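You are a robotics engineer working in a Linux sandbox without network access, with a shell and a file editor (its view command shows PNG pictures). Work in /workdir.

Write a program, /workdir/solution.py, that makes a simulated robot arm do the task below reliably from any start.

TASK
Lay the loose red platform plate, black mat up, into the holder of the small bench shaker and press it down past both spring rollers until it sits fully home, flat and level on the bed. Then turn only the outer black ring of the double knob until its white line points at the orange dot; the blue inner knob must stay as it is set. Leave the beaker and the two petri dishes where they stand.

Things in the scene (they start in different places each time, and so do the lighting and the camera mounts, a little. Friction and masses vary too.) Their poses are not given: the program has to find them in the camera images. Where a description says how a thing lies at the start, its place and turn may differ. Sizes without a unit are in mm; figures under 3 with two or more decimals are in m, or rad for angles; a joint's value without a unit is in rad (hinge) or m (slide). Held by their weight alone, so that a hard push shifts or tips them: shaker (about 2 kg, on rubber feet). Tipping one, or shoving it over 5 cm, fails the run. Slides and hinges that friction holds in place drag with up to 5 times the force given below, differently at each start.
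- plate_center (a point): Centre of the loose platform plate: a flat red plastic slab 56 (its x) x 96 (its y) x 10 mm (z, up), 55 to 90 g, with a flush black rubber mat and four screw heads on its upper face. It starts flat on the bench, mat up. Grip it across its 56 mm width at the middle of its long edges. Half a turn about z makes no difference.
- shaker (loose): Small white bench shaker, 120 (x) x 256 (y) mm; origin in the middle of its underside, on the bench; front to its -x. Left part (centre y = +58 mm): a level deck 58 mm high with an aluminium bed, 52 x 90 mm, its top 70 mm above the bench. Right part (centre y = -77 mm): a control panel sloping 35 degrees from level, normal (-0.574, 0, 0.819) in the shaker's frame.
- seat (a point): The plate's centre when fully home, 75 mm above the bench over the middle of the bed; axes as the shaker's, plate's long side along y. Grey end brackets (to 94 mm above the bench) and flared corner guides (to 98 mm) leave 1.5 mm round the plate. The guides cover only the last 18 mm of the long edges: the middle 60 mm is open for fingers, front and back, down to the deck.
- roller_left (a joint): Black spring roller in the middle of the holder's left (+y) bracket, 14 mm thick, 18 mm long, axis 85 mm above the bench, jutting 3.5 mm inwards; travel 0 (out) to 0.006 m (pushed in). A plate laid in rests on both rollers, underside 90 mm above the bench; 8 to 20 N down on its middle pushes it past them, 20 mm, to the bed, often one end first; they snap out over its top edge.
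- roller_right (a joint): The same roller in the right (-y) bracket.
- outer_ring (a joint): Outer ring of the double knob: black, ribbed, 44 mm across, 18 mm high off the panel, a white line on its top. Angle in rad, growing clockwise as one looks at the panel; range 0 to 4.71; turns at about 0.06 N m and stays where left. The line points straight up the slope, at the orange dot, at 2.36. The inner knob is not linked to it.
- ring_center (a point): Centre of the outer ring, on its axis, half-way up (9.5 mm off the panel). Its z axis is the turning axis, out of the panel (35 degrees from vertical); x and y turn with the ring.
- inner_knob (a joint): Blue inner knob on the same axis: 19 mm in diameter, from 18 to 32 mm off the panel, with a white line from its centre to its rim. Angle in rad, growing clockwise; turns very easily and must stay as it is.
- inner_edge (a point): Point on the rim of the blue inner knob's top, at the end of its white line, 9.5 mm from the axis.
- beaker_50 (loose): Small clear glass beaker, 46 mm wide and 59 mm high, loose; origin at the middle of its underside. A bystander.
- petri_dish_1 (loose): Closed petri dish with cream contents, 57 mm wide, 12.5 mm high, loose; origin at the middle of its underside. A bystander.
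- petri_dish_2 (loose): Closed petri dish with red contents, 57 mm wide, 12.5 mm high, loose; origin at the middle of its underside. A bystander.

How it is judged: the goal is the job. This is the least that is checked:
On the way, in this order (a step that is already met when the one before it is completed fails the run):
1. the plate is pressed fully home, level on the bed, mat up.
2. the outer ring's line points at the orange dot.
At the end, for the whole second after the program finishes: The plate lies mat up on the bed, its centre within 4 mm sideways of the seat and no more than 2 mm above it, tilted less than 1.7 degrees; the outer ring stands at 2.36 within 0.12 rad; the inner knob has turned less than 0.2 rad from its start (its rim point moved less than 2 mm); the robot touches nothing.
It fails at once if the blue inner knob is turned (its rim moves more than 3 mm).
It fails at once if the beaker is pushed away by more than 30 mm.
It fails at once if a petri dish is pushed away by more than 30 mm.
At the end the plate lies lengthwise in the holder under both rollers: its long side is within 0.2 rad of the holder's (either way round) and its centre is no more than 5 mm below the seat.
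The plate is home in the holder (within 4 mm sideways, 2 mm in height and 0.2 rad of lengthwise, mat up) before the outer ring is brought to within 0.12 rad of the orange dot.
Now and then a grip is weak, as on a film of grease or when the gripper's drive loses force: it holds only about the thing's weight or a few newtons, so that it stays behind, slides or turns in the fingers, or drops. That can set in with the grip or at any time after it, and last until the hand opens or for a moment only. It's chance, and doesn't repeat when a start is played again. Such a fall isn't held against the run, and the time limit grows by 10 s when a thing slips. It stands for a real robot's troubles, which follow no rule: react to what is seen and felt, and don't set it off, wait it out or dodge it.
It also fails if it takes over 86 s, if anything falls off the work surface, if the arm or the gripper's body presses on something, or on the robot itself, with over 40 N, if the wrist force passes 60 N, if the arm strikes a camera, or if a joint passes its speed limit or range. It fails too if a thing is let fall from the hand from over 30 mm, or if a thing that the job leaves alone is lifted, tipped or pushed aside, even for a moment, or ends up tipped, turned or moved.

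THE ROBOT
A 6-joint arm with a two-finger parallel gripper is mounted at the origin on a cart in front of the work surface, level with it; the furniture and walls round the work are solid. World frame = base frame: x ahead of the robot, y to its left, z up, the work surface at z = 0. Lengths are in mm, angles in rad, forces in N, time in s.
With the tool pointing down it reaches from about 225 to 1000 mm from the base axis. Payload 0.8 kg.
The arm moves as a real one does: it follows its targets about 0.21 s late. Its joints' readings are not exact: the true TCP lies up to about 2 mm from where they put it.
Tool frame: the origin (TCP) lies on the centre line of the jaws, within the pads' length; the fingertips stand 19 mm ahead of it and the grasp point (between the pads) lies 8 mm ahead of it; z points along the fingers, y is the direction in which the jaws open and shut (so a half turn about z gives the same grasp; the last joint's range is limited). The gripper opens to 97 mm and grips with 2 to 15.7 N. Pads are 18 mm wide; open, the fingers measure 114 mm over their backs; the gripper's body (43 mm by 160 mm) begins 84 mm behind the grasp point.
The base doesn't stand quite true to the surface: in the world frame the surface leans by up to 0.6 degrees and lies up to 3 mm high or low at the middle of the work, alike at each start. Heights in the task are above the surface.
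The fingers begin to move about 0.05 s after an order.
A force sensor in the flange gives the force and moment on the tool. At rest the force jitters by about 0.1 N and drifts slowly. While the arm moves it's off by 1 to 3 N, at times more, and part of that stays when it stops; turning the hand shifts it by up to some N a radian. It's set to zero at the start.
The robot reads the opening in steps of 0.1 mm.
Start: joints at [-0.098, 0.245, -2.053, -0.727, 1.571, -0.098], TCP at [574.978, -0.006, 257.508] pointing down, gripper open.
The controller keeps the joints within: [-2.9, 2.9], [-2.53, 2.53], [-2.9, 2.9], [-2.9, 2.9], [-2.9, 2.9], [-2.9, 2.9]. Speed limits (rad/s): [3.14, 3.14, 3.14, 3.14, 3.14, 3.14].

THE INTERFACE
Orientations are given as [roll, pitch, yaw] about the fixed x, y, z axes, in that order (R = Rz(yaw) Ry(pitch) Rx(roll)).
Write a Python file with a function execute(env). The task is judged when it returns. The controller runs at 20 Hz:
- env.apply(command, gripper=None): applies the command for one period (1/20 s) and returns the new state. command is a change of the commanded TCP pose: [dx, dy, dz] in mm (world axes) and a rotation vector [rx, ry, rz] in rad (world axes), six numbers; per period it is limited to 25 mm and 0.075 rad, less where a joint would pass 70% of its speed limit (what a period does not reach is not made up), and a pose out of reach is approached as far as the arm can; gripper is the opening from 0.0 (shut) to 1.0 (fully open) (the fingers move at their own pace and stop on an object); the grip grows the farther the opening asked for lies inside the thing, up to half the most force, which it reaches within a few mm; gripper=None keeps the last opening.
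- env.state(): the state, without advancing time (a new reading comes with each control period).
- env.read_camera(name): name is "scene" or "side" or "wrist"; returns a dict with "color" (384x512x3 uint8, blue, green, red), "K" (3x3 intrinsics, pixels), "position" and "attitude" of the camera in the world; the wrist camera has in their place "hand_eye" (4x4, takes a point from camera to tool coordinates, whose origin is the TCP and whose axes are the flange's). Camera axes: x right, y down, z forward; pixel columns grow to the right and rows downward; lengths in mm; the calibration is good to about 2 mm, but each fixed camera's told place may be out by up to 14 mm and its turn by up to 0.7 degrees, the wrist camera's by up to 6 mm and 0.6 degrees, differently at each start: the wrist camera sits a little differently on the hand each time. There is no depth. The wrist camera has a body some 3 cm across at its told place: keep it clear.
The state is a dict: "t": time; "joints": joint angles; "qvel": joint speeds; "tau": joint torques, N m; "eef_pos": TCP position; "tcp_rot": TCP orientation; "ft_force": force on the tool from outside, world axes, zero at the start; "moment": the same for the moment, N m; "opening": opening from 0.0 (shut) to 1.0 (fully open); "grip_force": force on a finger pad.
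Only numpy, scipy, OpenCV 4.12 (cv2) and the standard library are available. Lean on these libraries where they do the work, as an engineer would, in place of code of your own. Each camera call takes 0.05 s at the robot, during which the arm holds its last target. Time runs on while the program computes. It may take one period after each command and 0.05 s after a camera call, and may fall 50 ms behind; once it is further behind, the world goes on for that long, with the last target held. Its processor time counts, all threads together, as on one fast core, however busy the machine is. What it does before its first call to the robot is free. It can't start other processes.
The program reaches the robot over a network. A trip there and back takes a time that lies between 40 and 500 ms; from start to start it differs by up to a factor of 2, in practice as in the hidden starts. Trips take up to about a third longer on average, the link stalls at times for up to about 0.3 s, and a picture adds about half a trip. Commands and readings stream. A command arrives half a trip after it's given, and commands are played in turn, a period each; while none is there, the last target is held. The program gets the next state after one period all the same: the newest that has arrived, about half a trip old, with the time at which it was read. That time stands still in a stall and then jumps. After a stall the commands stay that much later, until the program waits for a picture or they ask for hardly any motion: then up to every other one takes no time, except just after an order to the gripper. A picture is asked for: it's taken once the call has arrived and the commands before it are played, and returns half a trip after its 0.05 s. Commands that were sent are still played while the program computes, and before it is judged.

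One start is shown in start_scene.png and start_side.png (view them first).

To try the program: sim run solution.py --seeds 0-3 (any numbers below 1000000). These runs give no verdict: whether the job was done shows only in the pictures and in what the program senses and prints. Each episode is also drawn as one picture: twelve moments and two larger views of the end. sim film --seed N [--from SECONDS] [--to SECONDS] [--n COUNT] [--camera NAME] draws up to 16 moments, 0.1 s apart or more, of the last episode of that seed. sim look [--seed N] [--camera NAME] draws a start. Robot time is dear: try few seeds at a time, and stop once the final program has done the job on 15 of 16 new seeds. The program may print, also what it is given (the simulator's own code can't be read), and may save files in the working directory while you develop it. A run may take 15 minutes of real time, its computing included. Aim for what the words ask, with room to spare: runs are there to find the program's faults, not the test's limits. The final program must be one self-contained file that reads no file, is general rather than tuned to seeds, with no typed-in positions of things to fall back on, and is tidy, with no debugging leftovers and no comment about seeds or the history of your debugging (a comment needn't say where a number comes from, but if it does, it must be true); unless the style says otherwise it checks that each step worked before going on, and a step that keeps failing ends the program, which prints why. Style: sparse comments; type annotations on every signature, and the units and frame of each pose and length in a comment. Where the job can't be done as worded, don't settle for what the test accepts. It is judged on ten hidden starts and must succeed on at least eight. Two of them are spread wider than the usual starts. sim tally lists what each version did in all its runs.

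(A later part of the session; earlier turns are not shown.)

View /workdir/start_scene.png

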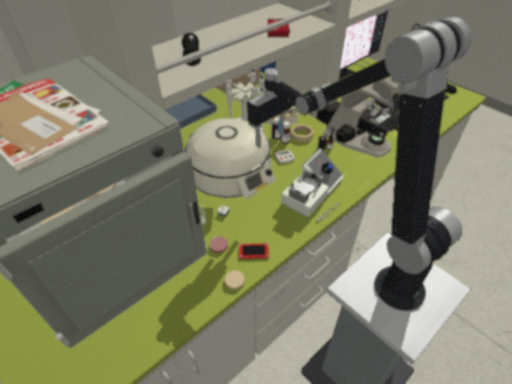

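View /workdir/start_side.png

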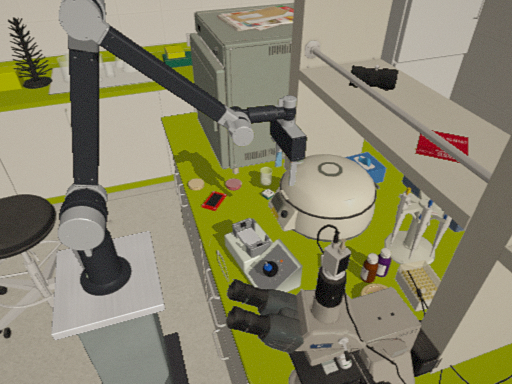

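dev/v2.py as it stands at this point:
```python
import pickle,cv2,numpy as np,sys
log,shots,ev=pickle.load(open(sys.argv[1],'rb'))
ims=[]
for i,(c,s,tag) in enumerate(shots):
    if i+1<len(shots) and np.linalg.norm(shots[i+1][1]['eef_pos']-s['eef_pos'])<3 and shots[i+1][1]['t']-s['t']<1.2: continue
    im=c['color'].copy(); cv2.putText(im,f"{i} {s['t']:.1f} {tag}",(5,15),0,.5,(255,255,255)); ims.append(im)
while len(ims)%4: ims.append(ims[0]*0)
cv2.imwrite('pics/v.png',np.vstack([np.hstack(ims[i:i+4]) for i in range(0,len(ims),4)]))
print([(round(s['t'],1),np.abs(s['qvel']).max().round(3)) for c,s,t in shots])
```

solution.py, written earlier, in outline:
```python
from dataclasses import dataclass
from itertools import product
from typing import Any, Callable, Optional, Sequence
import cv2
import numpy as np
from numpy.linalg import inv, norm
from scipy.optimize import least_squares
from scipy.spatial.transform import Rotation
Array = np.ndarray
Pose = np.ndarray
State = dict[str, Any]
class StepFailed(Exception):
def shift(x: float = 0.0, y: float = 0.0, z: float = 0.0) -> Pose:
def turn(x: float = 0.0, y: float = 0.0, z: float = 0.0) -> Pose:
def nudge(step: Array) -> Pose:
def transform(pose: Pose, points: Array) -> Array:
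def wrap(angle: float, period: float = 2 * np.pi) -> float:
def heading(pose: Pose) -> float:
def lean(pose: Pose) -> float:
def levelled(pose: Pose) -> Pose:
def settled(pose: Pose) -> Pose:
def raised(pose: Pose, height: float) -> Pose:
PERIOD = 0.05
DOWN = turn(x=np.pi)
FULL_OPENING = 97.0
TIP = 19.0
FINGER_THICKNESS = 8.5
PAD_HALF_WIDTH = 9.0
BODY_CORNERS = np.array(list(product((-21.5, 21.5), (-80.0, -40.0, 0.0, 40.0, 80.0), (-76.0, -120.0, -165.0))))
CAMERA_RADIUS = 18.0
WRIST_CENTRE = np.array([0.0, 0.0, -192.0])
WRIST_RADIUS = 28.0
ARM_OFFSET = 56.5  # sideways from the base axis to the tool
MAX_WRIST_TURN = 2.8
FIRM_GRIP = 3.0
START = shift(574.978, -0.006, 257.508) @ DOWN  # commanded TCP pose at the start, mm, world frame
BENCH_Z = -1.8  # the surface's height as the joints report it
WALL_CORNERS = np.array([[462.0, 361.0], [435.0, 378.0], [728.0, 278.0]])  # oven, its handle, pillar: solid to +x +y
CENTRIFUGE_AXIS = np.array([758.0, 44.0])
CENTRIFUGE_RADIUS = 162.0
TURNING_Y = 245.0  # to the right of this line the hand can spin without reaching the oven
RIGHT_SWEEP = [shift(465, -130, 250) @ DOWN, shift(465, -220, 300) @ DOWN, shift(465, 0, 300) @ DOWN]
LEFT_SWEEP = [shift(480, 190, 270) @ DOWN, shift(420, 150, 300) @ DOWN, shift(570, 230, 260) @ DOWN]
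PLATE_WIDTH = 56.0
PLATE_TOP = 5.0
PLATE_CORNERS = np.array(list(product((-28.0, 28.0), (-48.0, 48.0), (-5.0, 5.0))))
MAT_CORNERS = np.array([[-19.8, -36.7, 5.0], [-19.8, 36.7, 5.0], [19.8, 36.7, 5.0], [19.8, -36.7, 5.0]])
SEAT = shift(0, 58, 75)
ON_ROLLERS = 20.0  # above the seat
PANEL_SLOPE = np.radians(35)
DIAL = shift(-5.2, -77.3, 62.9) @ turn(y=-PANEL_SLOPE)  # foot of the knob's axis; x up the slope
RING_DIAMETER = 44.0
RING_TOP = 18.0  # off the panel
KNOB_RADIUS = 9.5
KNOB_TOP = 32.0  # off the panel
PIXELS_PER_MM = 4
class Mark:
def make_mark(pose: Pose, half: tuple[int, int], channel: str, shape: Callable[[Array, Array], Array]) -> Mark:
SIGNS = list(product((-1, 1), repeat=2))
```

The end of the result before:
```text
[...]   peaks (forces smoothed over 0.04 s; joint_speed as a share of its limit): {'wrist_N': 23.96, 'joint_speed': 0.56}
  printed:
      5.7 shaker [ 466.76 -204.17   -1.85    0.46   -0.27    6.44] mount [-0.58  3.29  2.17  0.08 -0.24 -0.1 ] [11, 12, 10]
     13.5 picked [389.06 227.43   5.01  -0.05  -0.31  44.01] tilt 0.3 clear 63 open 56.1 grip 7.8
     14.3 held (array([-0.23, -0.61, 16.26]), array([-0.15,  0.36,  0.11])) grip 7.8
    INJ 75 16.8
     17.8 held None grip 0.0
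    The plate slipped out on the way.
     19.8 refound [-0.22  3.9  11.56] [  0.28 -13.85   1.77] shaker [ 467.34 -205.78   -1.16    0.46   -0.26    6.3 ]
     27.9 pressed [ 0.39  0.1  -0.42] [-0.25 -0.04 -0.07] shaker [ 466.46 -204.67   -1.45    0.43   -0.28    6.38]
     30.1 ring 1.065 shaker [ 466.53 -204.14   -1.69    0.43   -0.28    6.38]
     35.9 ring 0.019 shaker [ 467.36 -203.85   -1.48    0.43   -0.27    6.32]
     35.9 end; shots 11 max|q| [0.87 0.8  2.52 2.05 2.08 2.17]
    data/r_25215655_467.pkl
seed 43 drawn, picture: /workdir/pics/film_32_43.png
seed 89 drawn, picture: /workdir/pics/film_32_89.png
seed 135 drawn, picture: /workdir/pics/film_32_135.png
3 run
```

```bash
cd /workdir; python3 dev/v2.py data/r_25213983_464.pkl
```

View /workdir/pics/v.png

```text
[(1.6, np.float64(0.003)), (3.3, np.float64(0.014)), (3.5, np.float64(0.003)), (5.8, np.float64(0.008)), (7.8, np.float64(0.008)), (10.8, np.float64(0.017)), (11.0, np.float64(0.004)), (14.7, np.float64(0.001)), (18.0, np.float64(0.004)), (19.8, np.float64(0.006)), (21.9, np.float64(0.008)), (23.5, np.float64(0.004)), (24.9, np.float64(0.003)), (26.3, np.float64(0.004)), (27.8, np.float64(0.006)), (29.2, np.float64(0.006)), (31.1, np.float64(0.002)), (33.0, np.float64(0.004))]
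```

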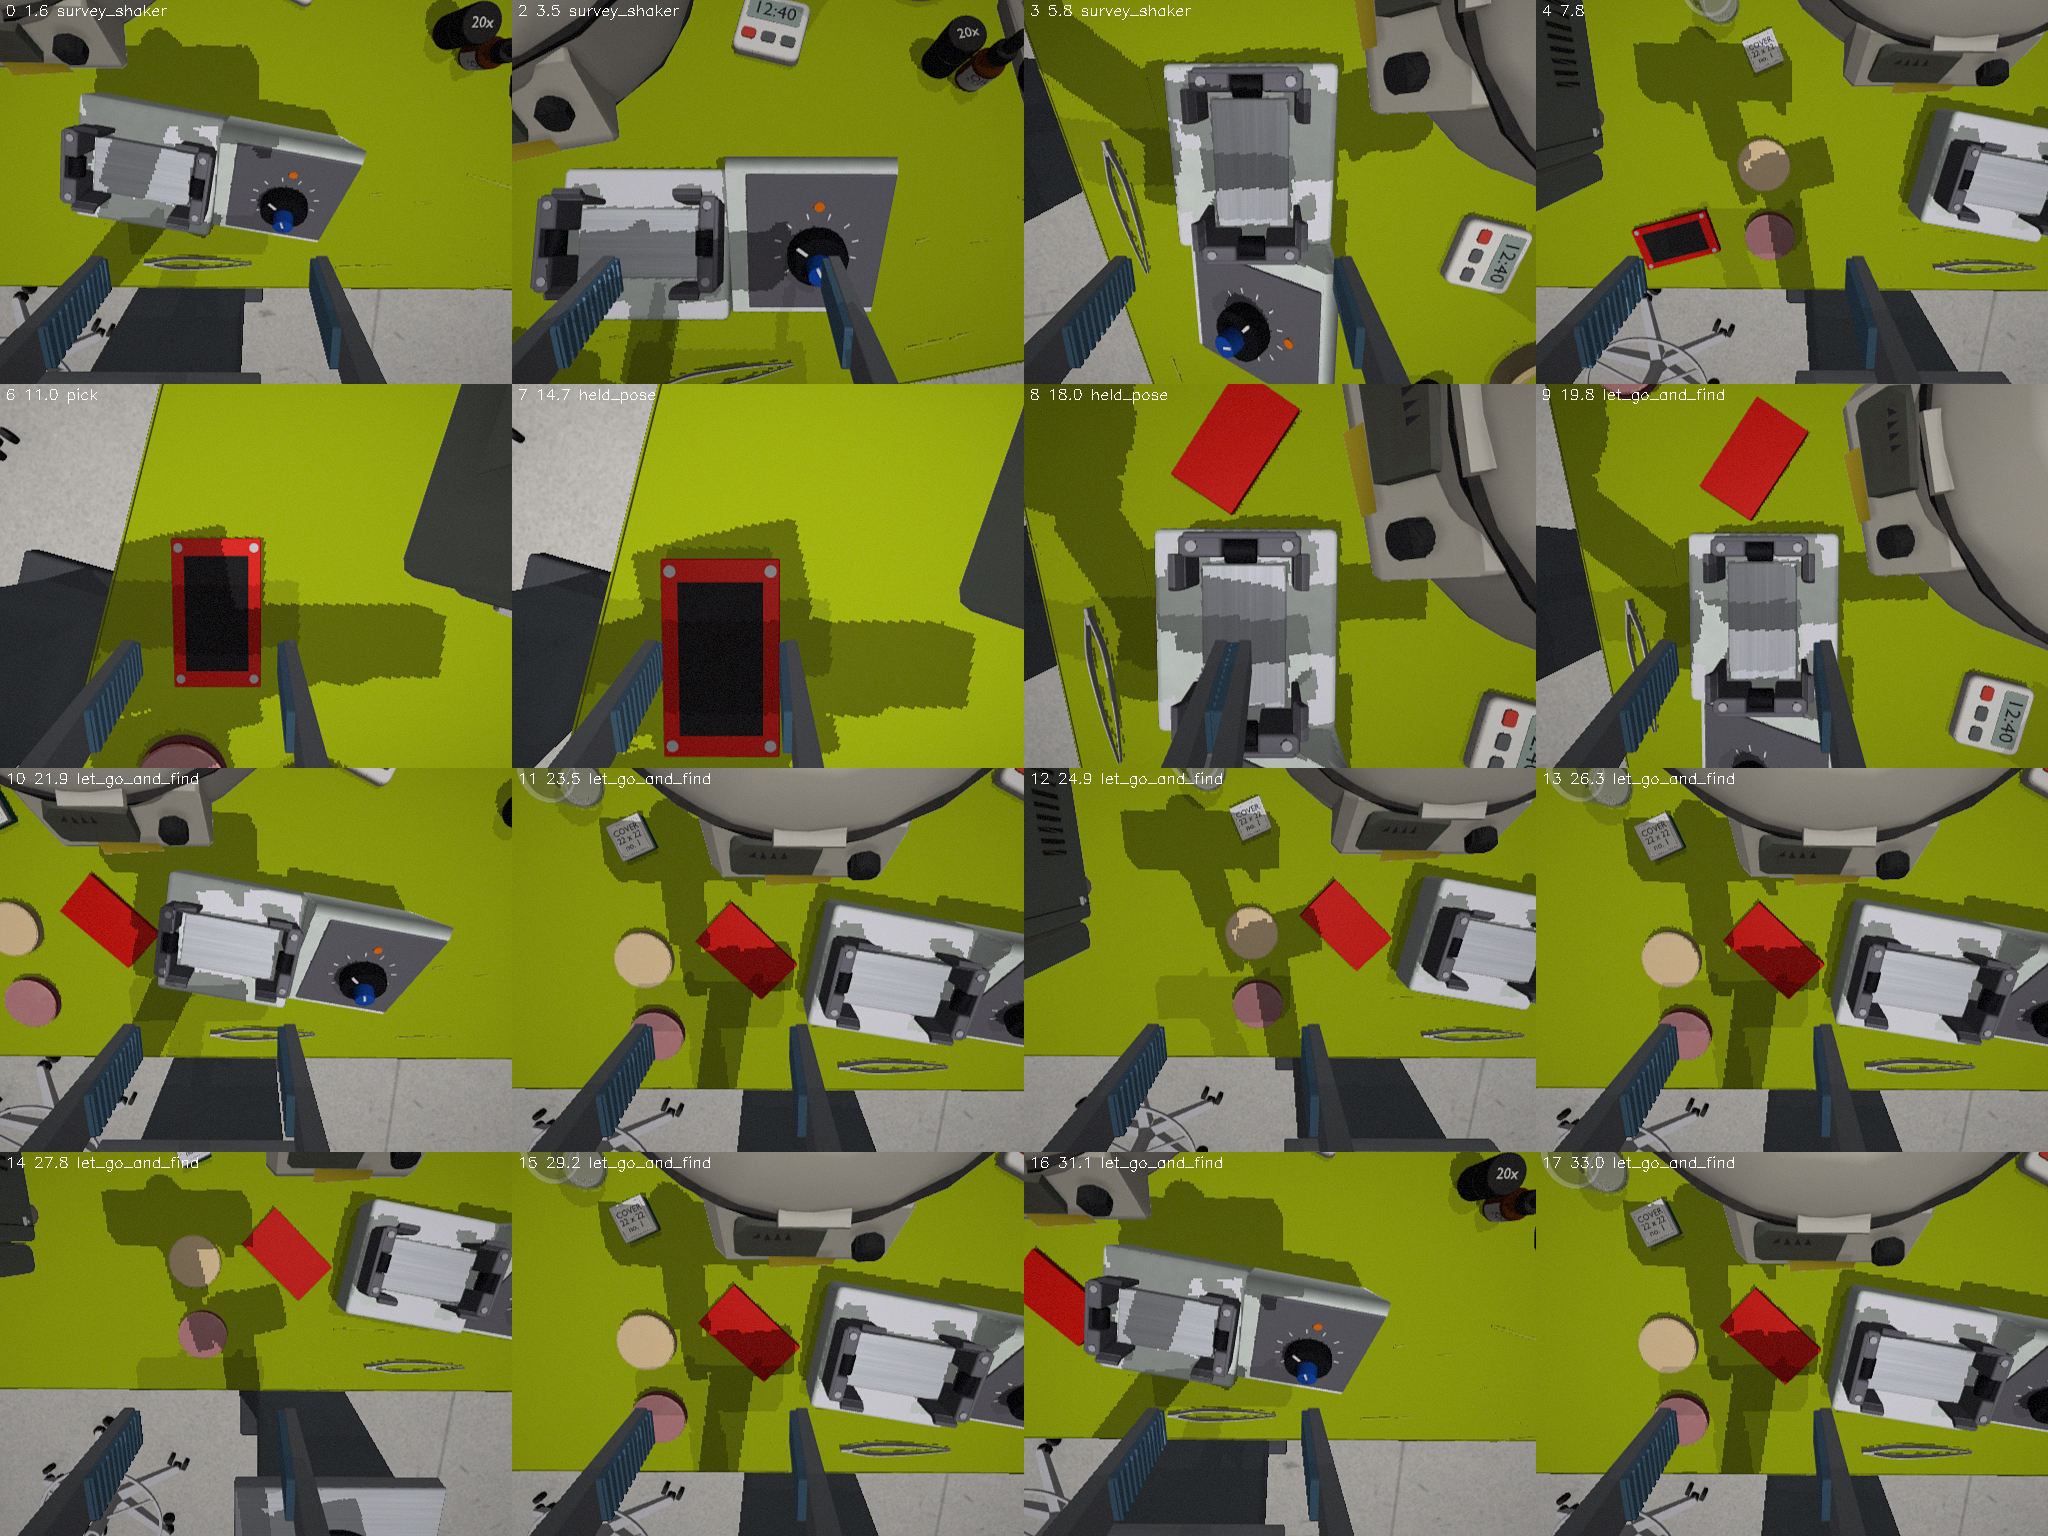

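```bash
cd /workdir; cat > dev/inner.py <<'E'
import sys,pickle,glob,time; sys.path.insert(0,'.')
from solution import *
def tool(s):
    p=shift(*s['eef_pos']);p[:3,:3]=Rotation.from_euler('xyz',s['tcp_rot']).as_matrix();return p
out=[]
for f in sorted(glob.glob('data/r_*')):
    log,shots,ev=pickle.load(open(f,'rb'))
    R=[View(c,tool(s)) for c,s,t in shots if t=='read_ring']
    if not R: continue
    e=Eye();e.mount_error=ev[0][1];e.shaker=ev[0][2];A=[]
    for v in (R[0],R[-1]):
        e.track_shaker(v);cam=inv(e.shaker@DIAL)@e.camera(v); x,y=np.meshgrid(*[np.arange(-9,9.1,.2)]*2)
        w=v.sample('white',v.project(cam,np.dstack([x,y,x*0+32])))*(np.hypot(x,y)<9); w=np.clip(w-.7*w.max(),0,None)
        C=np.cov([x.ravel(),y.ravel()],aweights=w.ravel());A.append(.5*np.arctan2(2*C[0,1],C[0,0]-C[1,1]))
    out.append(round(float(wrap(A[1]-A[0],np.pi)),3))
print(len(out),out)
E
python3 dev/inner.py; awk 'length>120' solution.py; sed -n '/^class Arm/,$p' solution.py
```

```text
25 [-0.004, 0.003, 0.0, -0.009, -0.026, -0.014, 0.024, -0.046, -0.009, 0.02, 0.072, -0.001, 0.053, 0.001, 0.011, 0.001, -0.005, -0.013, -0.001, 0.034, -0.005, -0.006, -0.001, -0.007, -0.035]
    def travel(self, goal: Pose, height: float, speed: float = 280.0, stop: Optional[Callable[[], bool]] = None) -> None:
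        self.hold_until(lambda: self.opening < width + 2 and self.state["grip_force"] > FIRM_GRIP or self.opening < width - 5, 2.0)
            corners = np.vstack([transform(pose, np.array([[half_x * i, half_y * j, 0] for i, j in SIGNS])) for pose in poses])
class Arm:
    """Streams smooth motions and keeps track of the commanded TCP pose."""

    def __init__(self, env: Any) -> None:
        self.env = env
        self.target = START
        self.state: State = env.state()

    @property
    def pose(self) -> Pose:
        pose = shift(*self.state["eef_pos"])
        pose[:3, :3] = Rotation.from_euler("xyz", self.state["tcp_rot"]).as_matrix()
        return pose

    @property
    def opening(self) -> float:
        return self.state["opening"] * FULL_OPENING

    @property
    def force(self) -> Array:
        return np.array(self.state["ft_force"])

    def is_still(self, limit: float) -> bool:
        return bool(np.abs(self.state["qvel"]).max() < limit)

    def send(self, goal: Pose, opening: Optional[float] = None) -> None:
        rotation = Rotation.from_matrix(goal[:3, :3] @ self.target[:3, :3].T).as_rotvec()
        command = [*(goal[:3, 3] - self.target[:3, 3]), *rotation]
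        self.state = self.env.apply(command, gripper=None if opening is None else opening / FULL_OPENING)
        self.target = goal

    def hold(self, seconds: float) -> None:
        for _ in range(round(seconds / PERIOD)):
            self.send(self.target)

    def hold_until(self, done: Callable[[], bool], seconds: float) -> bool:
        for _ in range(round(seconds / PERIOD)):
            if done():
                return True
            self.send(self.target)
        return done()

    def move(self, *waypoints: Pose, speed: float = 280.0, spin: float = 1.35,
             stop: Optional[Callable[[], bool]] = None) -> bool:
        """Pass through TCP poses at `speed` mm/s and `spin` rad/s at most. False if `stop` cut it short."""
        path = [to_coordinates(self.target)]
        for goal in map(to_coordinates, waypoints):
            change = goal - path[-1]
            if norm(change) < 1e-6:
                continue
            seconds = max(norm(change[:3]) / speed, norm(change[3:]) / spin, norm(change[3:5]) / 0.7)
            path.extend(np.linspace(path[-1], goal, int(seconds / PERIOD) + 2)[1:])
        window = np.hanning(9 if speed > 100 else 6)[1:-1]
        padded = np.pad(path, ((len(window) - 1, len(window) - 1), (0, 0)), mode="edge")
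        smooth = np.column_stack([np.convolve(column, window / window.sum(), "valid") for column in padded.T])
        for values in smooth[1:]:
            self.send(from_coordinates(values))
            if stop is not None and stop():
                return False
        return True

    def arrive(self, stop: Optional[Callable[[], bool]] = None) -> bool:
        """Wait for the arm to catch up with its target. False if `stop` fired."""
        def stopped() -> bool:
            return stop is not None and stop()

        def there() -> bool:
            return norm(self.pose[:3, 3] - self.target[:3, 3]) < 1.0 and self.is_still(0.02)

        self.hold_until(lambda: stopped() or there(), 1.8)
        return not stopped()

    def travel(self, goal: Pose, height: float, speed: float = 280.0, stop: Optional[Callable[[], bool]] = None) -> None:
        """Rise to TCP `height` (mm, world frame), cross over, turning only clear of the oven, and descend to `goal`."""
        start, end = (raised(pose, max(height - pose[2, 3], 0)) for pose in (self.target, goal))
        clear_start, clear_end = (shift(y=min(TURNING_Y - pose[1, 3], 0)) @ pose for pose in (start, end))
        self.move(start, clear_start, clear_end, end, goal, speed=speed, stop=stop)

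    def rub(self, offset: Array, rest: float, force: float) -> None:
        """Slide by `offset` (x, y in mm, world frame), keeping the vertical force `force` N above `rest`."""
        steps = int(norm(offset) / (25.0 * PERIOD)) + 1
        for _ in range(steps):
            rise = np.clip(0.1 * (self.force[2] - rest - force), -1.0, 3.0) * PERIOD
            self.send(shift(*offset / steps, rise) @ self.target)
        self.hold(0.3)

    def bump_guard(self, limit: float) -> Callable[[], bool]:
        """A test for a vertical force `limit` N above the present one."""
        rest = self.force[2]
        return lambda: self.force[2] - rest > limit

    def set_opening(self, opening: float) -> None:
        self.send(self.target, opening)

    def release(self, opening: float) -> None:
        self.set_opening(opening)
        if not self.hold_until(lambda: self.opening > opening - 3, 3.0):
            raise StepFailed("the fingers do not open")

    def grip(self, width: float) -> bool:
        """Close on a thing `width` mm wide; False if nothing of that size is held."""
        self.set_opening(0.0)
        self.hold_until(lambda: self.opening < width + 2 and self.state["grip_force"] > FIRM_GRIP or self.opening < width - 5, 2.0)
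        self.hold(0.15)
        return abs(self.opening - width) < 4

    def look(self) -> View:
        """A wrist picture, taken at rest in free space."""
        self.hold(0.5)
        for _ in range(4):
            shot = self.env.read_camera("wrist")
            self.state = self.env.state()
            if self.is_still(0.012):
                break
        if norm(self.pose[:3, 3] - self.target[:3, 3]) > 3 and self.is_still(0.012):
            self.target = self.pose
        return View(shot, self.pose)


class Job:
    """The task's steps, each checked before the next."""

    PLATE_OPENING = 66.0
    SLIDE_OPENING = 24.0
    PRESS_OPENING = 46.0
    RING_OPENING = 62.0
    TRAVEL_HEIGHT = 140.0  # of the TCP, world frame

    def __init__(self, env: Any) -> None:
        self.arm = Arm(env)
        self.eye = Eye()
        self.mount = np.eye(4)  # camera pose, mm, tool frame
        self.views: list[View] = []

    def run(self) -> None:
        self.survey_shaker()
        self.seat_plate()
        self.set_ring()

    def look(self) -> View:
        self.views.append(self.arm.look())
        return self.views[-1]

    def survey_shaker(self) -> None:
        """Locate the shaker, from differently turned views that also reveal how the camera sits."""
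        arm, eye = self.arm, self.eye
        for pose in RIGHT_SWEEP:
            arm.move(pose)
            if eye.find_shaker(self.look()):
                break
        else:
            raise StepFailed("the shaker is not in sight")
        upright = turn(z=heading(eye.shaker))
        views = [((-15, -15, 180), turn(y=-0.42)), ((0, 25, 175), turn(z=np.pi / 2)),
                 ((0, 0, 200), turn(z=0.9)), ((0, 10, 200), turn(y=-0.3) @ turn(z=-0.5))]
        for place, attitude in views:  # TCP places in mm, shaker frame
            arm.move(shift(*transform(eye.shaker, np.array(place))) @ upright @ attitude @ DOWN)
            if eye.calibrate(self.look()) and len(eye.sightings) >= 3:
                self.mount = inv(self.views[-1].tool) @ eye.camera(self.views[-1])
                return
        raise StepFailed("too few of the shaker's landmarks are visible")

    def seat_plate(self) -> None:
        plate = self.search_plate(LEFT_SWEEP)
        slides = picks = presses = 0
        while not self.is_home(plate):
            if self.is_in_holder(plate):
                if presses == 3:
                    raise StepFailed("the plate does not go home under the rollers")
                plate = self.press(plate, presses)
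                presses += 1
            elif self.clearance(self.plan_grasp(plate)) < 4:
                if slides == 3:
                    raise StepFailed("the plate could not be slid away from the furniture")
                plate = self.slide_clear(plate)
                slides += 1
            else:
                if picks == 4:
                    raise StepFailed("the plate could not be laid into the holder")
                plate = self.transfer(plate)
                picks += 1
        print("The plate is home.")

    def from_seat(self, pose: Pose) -> Pose:
        """A world pose in the seat's frame."""
        return inv(self.eye.shaker @ SEAT) @ pose

    def is_in_holder(self, plate: Pose) -> bool:
        pose = self.from_seat(plate)
        return bool(np.abs(pose[:2, 3]).max() < 4 and abs(wrap(heading(pose), np.pi)) < 0.07
                    and pose[2, 3] < ON_ROLLERS + 4 and abs(pose[2, 0]) < 0.12)

    def is_home(self, plate: Pose) -> bool:
        pose = self.from_seat(plate)
        return self.is_in_holder(plate) and pose[2, 3] < 2.0 and lean(pose) < 0.03

    def search_plate(self, sweep: Sequence[Pose]) -> Pose:
        """Look for the plate from each TCP pose in turn."""
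        arm, eye = self.arm, self.eye
        for pose in sweep:
            arm.travel(pose, self.TRAVEL_HEIGHT)
            plate = eye.find_plate(self.look())
            red = eye.spot_red(self.views[-1])
            if plate is None and red is not None:
                arm.move(shift(np.clip(red[0] + 10, 330, 600), np.clip(red[1], -250, TURNING_Y), 230) @ DOWN)
                plate = eye.find_plate(self.look())
            if plate is not None:
                return plate
        raise StepFailed("the plate is nowhere to be seen with its mat up")

    def find_again(self, expected: Optional[Pose] = None) -> Pose:
        """The plate as seen from here, or else wherever a search finds it."""
        view = self.look()
        if norm(self.from_seat(view.tool)[:2, 3]) < 60:
            self.eye.track_shaker(view)
        plate = self.eye.find_plate(view, expected)
        if plate is not None:
            return plate
        x, y = self.arm.target[:2, 3]
        return self.search_plate([shift(x, min(y, TURNING_Y), 260) @ DOWN, *LEFT_SWEEP[:2], *RIGHT_SWEEP[:1]])

    def clearance(self, tool: Pose) -> float:
        """Gap between the hand's body, wrist or camera and the furniture, mm."""
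        points = transform(tool, np.vstack([BODY_CORNERS, WRIST_CENTRE, self.mount[:3, 3]]))[:, :2]
        radii = np.r_[np.zeros(len(BODY_CORNERS)), WRIST_RADIUS, CAMERA_RADIUS]
        to_walls = (WALL_CORNERS - points[:, None]).max(axis=2).min(axis=1)
        to_centrifuge = norm(points - CENTRIFUGE_AXIS, axis=1) - CENTRIFUGE_RADIUS
        return float((np.minimum(to_walls, to_centrifuge) - radii).min())

    def plan_slide(self, plate: Pose) -> Array:
        """Shortest shift (x, y in mm, world frame) over bare bench after which the plate can be gripped."""
        cell, reach = 2.0, 200.0
        span = np.arange(-reach, reach, cell)
        grid = np.dstack([*np.meshgrid(span, span), np.full((len(span),) * 2, -PLATE_TOP)]) + plate[:3, 3]

        def footprint(half_x: float, half_y: float, *poses: Pose) -> Array:
            corners = np.vstack([transform(pose, np.array([[half_x * i, half_y * j, 0] for i, j in SIGNS])) for pose in poses])
            cells = np.rint((corners[:, :2] - plate[:2, 3] + reach) / cell).astype(np.int32)
            return cv2.fillConvexPoly(np.zeros(grid.shape[:2], np.uint8), cv2.convexHull(cells), 1) > 0

        taken = ~self.eye.bare_bench(self.views, grid) & ~footprint(33, 53, plate)
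        offsets = sorted(map(np.array, product(range(-105, 46, 15), range(-100, 1, 10))), key=norm)
        for room, offset in product((12, 7), offsets):
            goal = shift(*offset) @ plate
            needed = footprint(32, 52, plate, goal) | footprint(47, 14, goal)
            if not (needed & taken).any() and self.clearance(self.plan_grasp(goal)) > room:
                return offset
        raise StepFailed("the plate lies too near the furniture to be gripped, with no room to slide it")

    def slide_clear(self, plate: Pose) -> Pose:
        """Drag the plate by its rubber mat to where the hand has room to grip it."""
        print("The plate lies too near the furniture; sliding it clear.")
        arm = self.arm
        offset = self.plan_slide(plate)
        touches = [shift(*plate[:3, 3]) @ shift(0, -inset, PLATE_TOP + TIP) @ turn(z=yaw) @ DOWN
                   for yaw, inset in product((-np.pi / 2, 0.0, np.pi / 2), (0, 5, 10))]
        touch = max(touches, key=lambda tool: min(self.clearance(tool), 10))
        if self.clearance(touch) < 3:
            raise StepFailed("the hand cannot reach the plate past the furniture")
        arm.set_opening(self.SLIDE_OPENING)
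        arm.travel(raised(touch, 50), self.TRAVEL_HEIGHT)
        arm.arrive()
        rest, touched = arm.force[2], arm.bump_guard(3.0)
        arm.move(raised(touch, 4), speed=60)
        arm.arrive(touched)
        arm.move(raised(touch, -4), speed=3, stop=touched)
        arm.rub(offset, rest, 8.0)
        arm.move(raised(arm.target, 12), speed=35)
        arm.move(raised(arm.target, 80))
        arm.set_opening(FULL_OPENING)
        return self.find_again(shift(*offset) @ plate)

    def plan_grasp(self, plate: Pose) -> Pose:
        """TCP pose across the plate's width that clears the furniture and turns the wrist least."""
        plate = settled(plate)
        if lean(plate) > 0.7:
            raise StepFailed("the plate stands too steeply to be gripped")
        options = []
        for side, pitch in product((1, -1), (0.0, 0.2)):
            attitude = plate @ turn(z=side * np.pi / 2) @ turn(y=-pitch)
            tool = attitude @ shift(z=TIP - 2.0 + PAD_HALF_WIDTH * pitch / 2) @ DOWN
            if wrist_turn(tool) < MAX_WRIST_TURN:
                cost = 0.3 * wrist_turn(tool) + 15 * pitch + max(12 - self.clearance(tool), 0)
                options.append((cost, tool))
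        return min(options, key=lambda option: option[0])[1]

    def lift_needed(self, tool: Pose) -> float:
        """How far a grasp must rise for the body to pass over the shaker and the tips to stay off the bench, mm."""
        in_shaker = inv(self.eye.shaker) @ tool
        body = transform(in_shaker, BODY_CORNERS)
        over_holder = (abs(body[:, 0]) < 60) & (abs(body[:, 1]) < 130)
        lift = np.clip(99.5 - body[over_holder, 2].min(initial=np.inf), 0, 2.5)
        if lean(tool) > 0.08:
            reach = self.PLATE_OPENING / 2 + FINGER_THICKNESS
            tips = transform(in_shaker, np.array([[PAD_HALF_WIDTH * i, reach * j, TIP] for i, j in SIGNS]))
            lift = max(lift, 1.5 - tips[:, 2].min())
        return float(lift)

    def transfer(self, plate: Pose) -> Pose:
        """Take the plate to the holder, and return where it is afterwards, slips included."""
        arm = self.arm
        plate, held = self.pick(plate)
        lifted = arm.target
        held = self.held_pose(held)
        if held is None:
            print("The plate did not come along.")
            return self.let_go_and_find(plate)
        if not self.is_held_squarely(held) or held[2, 3] > TIP + 1 or arm.state["grip_force"] < FIRM_GRIP:
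            return self.put_back(plate, held)

        def dropped() -> bool:
            return arm.opening < PLATE_WIDTH - 5

        hover = self.tool_for_seat(held, ON_ROLLERS + 20)
        arm.travel(hover, hover[2, 3] + 8, speed=220, stop=dropped)
        held = None if dropped() else self.held_pose(held)
        if held is None:
            print("The plate slipped out on the way.")
            return self.let_go_and_find(None)
        if not self.is_held_squarely(held):
            arm.travel(raised(lifted, 100), hover[2, 3] + 30, speed=150)
            return self.put_back(plate, held)
        self.eye.track_shaker(self.views[-1])
        return self.lay_in(held)

    def pick(self, plate: Pose) -> tuple[Pose, Pose]:
        """Grip the plate and lift it a little. Returns where it lay, in the world and in the tool frame."""
        arm = self.arm
        grasp = self.plan_grasp(plate)
        above = grasp @ shift(z=-60)
        arm.set_opening(self.PLATE_OPENING)
        change = to_coordinates(above) - to_coordinates(arm.target)
        if norm(change[:2]) < 30 and norm(change[3:]) < 0.3:
            arm.move(above)
        else:
            arm.travel(above, self.TRAVEL_HEIGHT)
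        closer = self.eye.find_plate(self.look(), plate)
        if closer is not None:
            # The plate looks the same after half a turn; keep the side that was chosen.
            closer = closer if closer[:3, 0] @ plate[:3, 0] > 0 else closer @ turn(z=np.pi)
            grasp = settled(closer) @ inv(settled(plate)) @ grasp
            plate = closer
        grasp = raised(grasp, self.lift_needed(grasp))
        bumped = arm.bump_guard(8.0)
        if not (arm.move(grasp @ shift(z=-18), speed=100, stop=bumped)
                and arm.move(grasp, speed=30, stop=bumped) and arm.arrive(bumped)):
            print("The hand met something on its way down.")
            arm.move(raised(arm.pose, 1.5), speed=60)
            arm.arrive()
        arm.grip(PLATE_WIDTH)
        held = inv(arm.pose) @ plate
        arm.move(raised(arm.target, 22), speed=35)
        return plate, held

    def held_pose(self, expected: Pose) -> Optional[Pose]:
        """The plate's pose in the tool frame, or None if it is not between the fingers."""
        view = self.look()
        if abs(self.arm.opening - PLATE_WIDTH) > 4:
            return None
        plate = self.eye.find_plate(view, view.tool @ expected)
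        if plate is None:
            return None
        held = inv(view.tool) @ plate
        return held if norm(held[:3, 3] - [0, 0, TIP]) < 50 else None

    @staticmethod
    def is_held_squarely(held: Pose) -> bool:
        return bool(lean(held) < 0.35 and abs(held[0, 3]) < 15)

    def tool_for_seat(self, held: Pose, height: float) -> Pose:
        """TCP pose that holds the plate `height` mm over the seat, whichever way round is nearer."""
        tools = [self.eye.shaker @ SEAT @ shift(z=height) @ turn(z=yaw) @ inv(held) for yaw in (0, np.pi)]
        spin = to_coordinates(self.arm.target)[5]
        return min(tools, key=lambda tool: abs(to_coordinates(tool)[5] - spin))

    def put_back(self, place: Pose, held: Pose) -> Pose:
        """Set a badly held plate down where it was taken from."""
        print("The grip on the plate is poor; setting it down.")
        arm = self.arm
        corners = transform(arm.target @ held, PLATE_CORNERS)
        offset = place[:2, 3] - corners[:, :2].mean(axis=0)
        arm.move(shift(*offset) @ arm.target)
        bottom = transform(place, PLATE_CORNERS)[:, 2].min()
        arm.move(raised(arm.target, bottom + 1 - corners[:, 2].min()), speed=70, stop=arm.bump_guard(8.0))
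        arm.arrive()
        return self.let_go_and_find(place)

    def let_go_and_find(self, expected: Optional[Pose]) -> Pose:
        self.arm.release(self.PLATE_OPENING)
        self.arm.move(raised(self.arm.target, 50))
        return self.find_again(expected)

    def lay_in(self, held: Pose) -> Pose:
        """Lower the plate onto the rollers, let go and look at it from the pressing attitude."""
        arm = self.arm
        bumped = arm.bump_guard(7.0)
        arm.move(self.tool_for_seat(held, ON_ROLLERS + 12), speed=50)
        if not (arm.move(self.tool_for_seat(held, ON_ROLLERS), speed=25, stop=bumped) and arm.arrive(bumped)):
            arm.move(arm.pose, speed=50)
        arm.release(self.PLATE_OPENING)
        arm.move(raised(arm.target, 22), speed=35)
        arm.move(self.tool_over_seat(55))
        arm.set_opening(FULL_OPENING)
        return self.find_again(self.eye.shaker @ SEAT @ shift(z=ON_ROLLERS))

    def tool_over_seat(self, height: float) -> Pose:
        """TCP pose with the jaws along the holder and the tips `height` mm over the seated plate's top."""
        return self.eye.shaker @ SEAT @ shift(z=PLATE_TOP + TIP + height) @ DOWN

    def press(self, plate: Pose, tries: int) -> Pose:
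        """Push the plate home, the tips set apart along it so that both ends go down; harder after failed tries."""
        arm = self.arm
        arm.set_opening(self.PRESS_OPENING)
        arm.travel(self.tool_over_seat(50), self.TRAVEL_HEIGHT)
        arm.hold_until(lambda: arm.opening < self.PRESS_OPENING + 10, 2.0)
        jammed, bedded = arm.bump_guard(35.0), arm.bump_guard(8.0 + 8.0 * tries)
        highest = transform(self.from_seat(plate), MAT_CORNERS)[:, 2].max() - PLATE_TOP
        arm.move(self.tool_over_seat(highest + 5), speed=80)
        if arm.move(self.tool_over_seat(2.0), speed=15, stop=jammed) and arm.arrive(jammed):
            arm.move(self.tool_over_seat(-2.0 - tries), speed=3, stop=bedded)
            arm.hold_until(bedded, 0.4)
        arm.move(self.tool_over_seat(28), speed=70)
        arm.move(self.tool_over_seat(55) @ shift(-25, 10))
        arm.set_opening(FULL_OPENING)
        return self.find_again(self.eye.shaker @ SEAT)

    def tool_on_dial(self, angle: float, height: float) -> Pose:
        """TCP pose on the knob's axis, turned anticlockwise by `angle`, tips `height` mm off the panel."""
        return self.eye.shaker @ DIAL @ turn(z=angle) @ shift(z=height + TIP) @ DOWN

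    def read_ring(self) -> float:
        for _ in range(2):
            self.eye.track_shaker(self.look())
            angle = self.eye.ring_angle(self.views[-1])
            if angle is not None:
                return angle
            self.arm.move(self.tool_on_dial(0.0, 55))
        raise StepFailed("the ring's white line is not visible")

    def set_ring(self) -> None:
        arm = self.arm
        clear, deep = KNOB_TOP + 8, 4.0  # tips off the panel
        hand = (self.eye.ring_angle(self.views[-1]) or 0.0) / 2
        arm.set_opening(self.RING_OPENING)
        arm.move(raised(self.tool_on_dial(hand, clear), 35), self.tool_on_dial(hand, clear))
        angle = self.read_ring()
        for _ in range(5):
            if abs(angle) < 0.04:
                break
            hand = angle / 2
            arm.move(self.tool_on_dial(hand, clear))
            arm.arrive()
            bumped = arm.bump_guard(10.0)
            if (arm.move(self.tool_on_dial(hand, deep), speed=50, stop=bumped) and arm.arrive(bumped)
                    and arm.grip(RING_DIAMETER)):
                hand -= angle
                arm.move(self.tool_on_dial(hand, deep), speed=50, spin=0.8)
                arm.hold(0.3)
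            arm.release(self.RING_OPENING)
            arm.move(self.tool_on_dial(hand, clear), speed=90)
            angle = self.read_ring()
        if abs(angle) > 0.08:
            raise StepFailed(f"the ring stays {angle:.2f} rad from the dot")
        print(f"The ring's line is {angle:+.3f} rad from the dot.")


def execute(env: Any) -> None:
    try:
        Job(env).run()
    except StepFailed as reason:
        print(f"Stopped: {reason}.")
```

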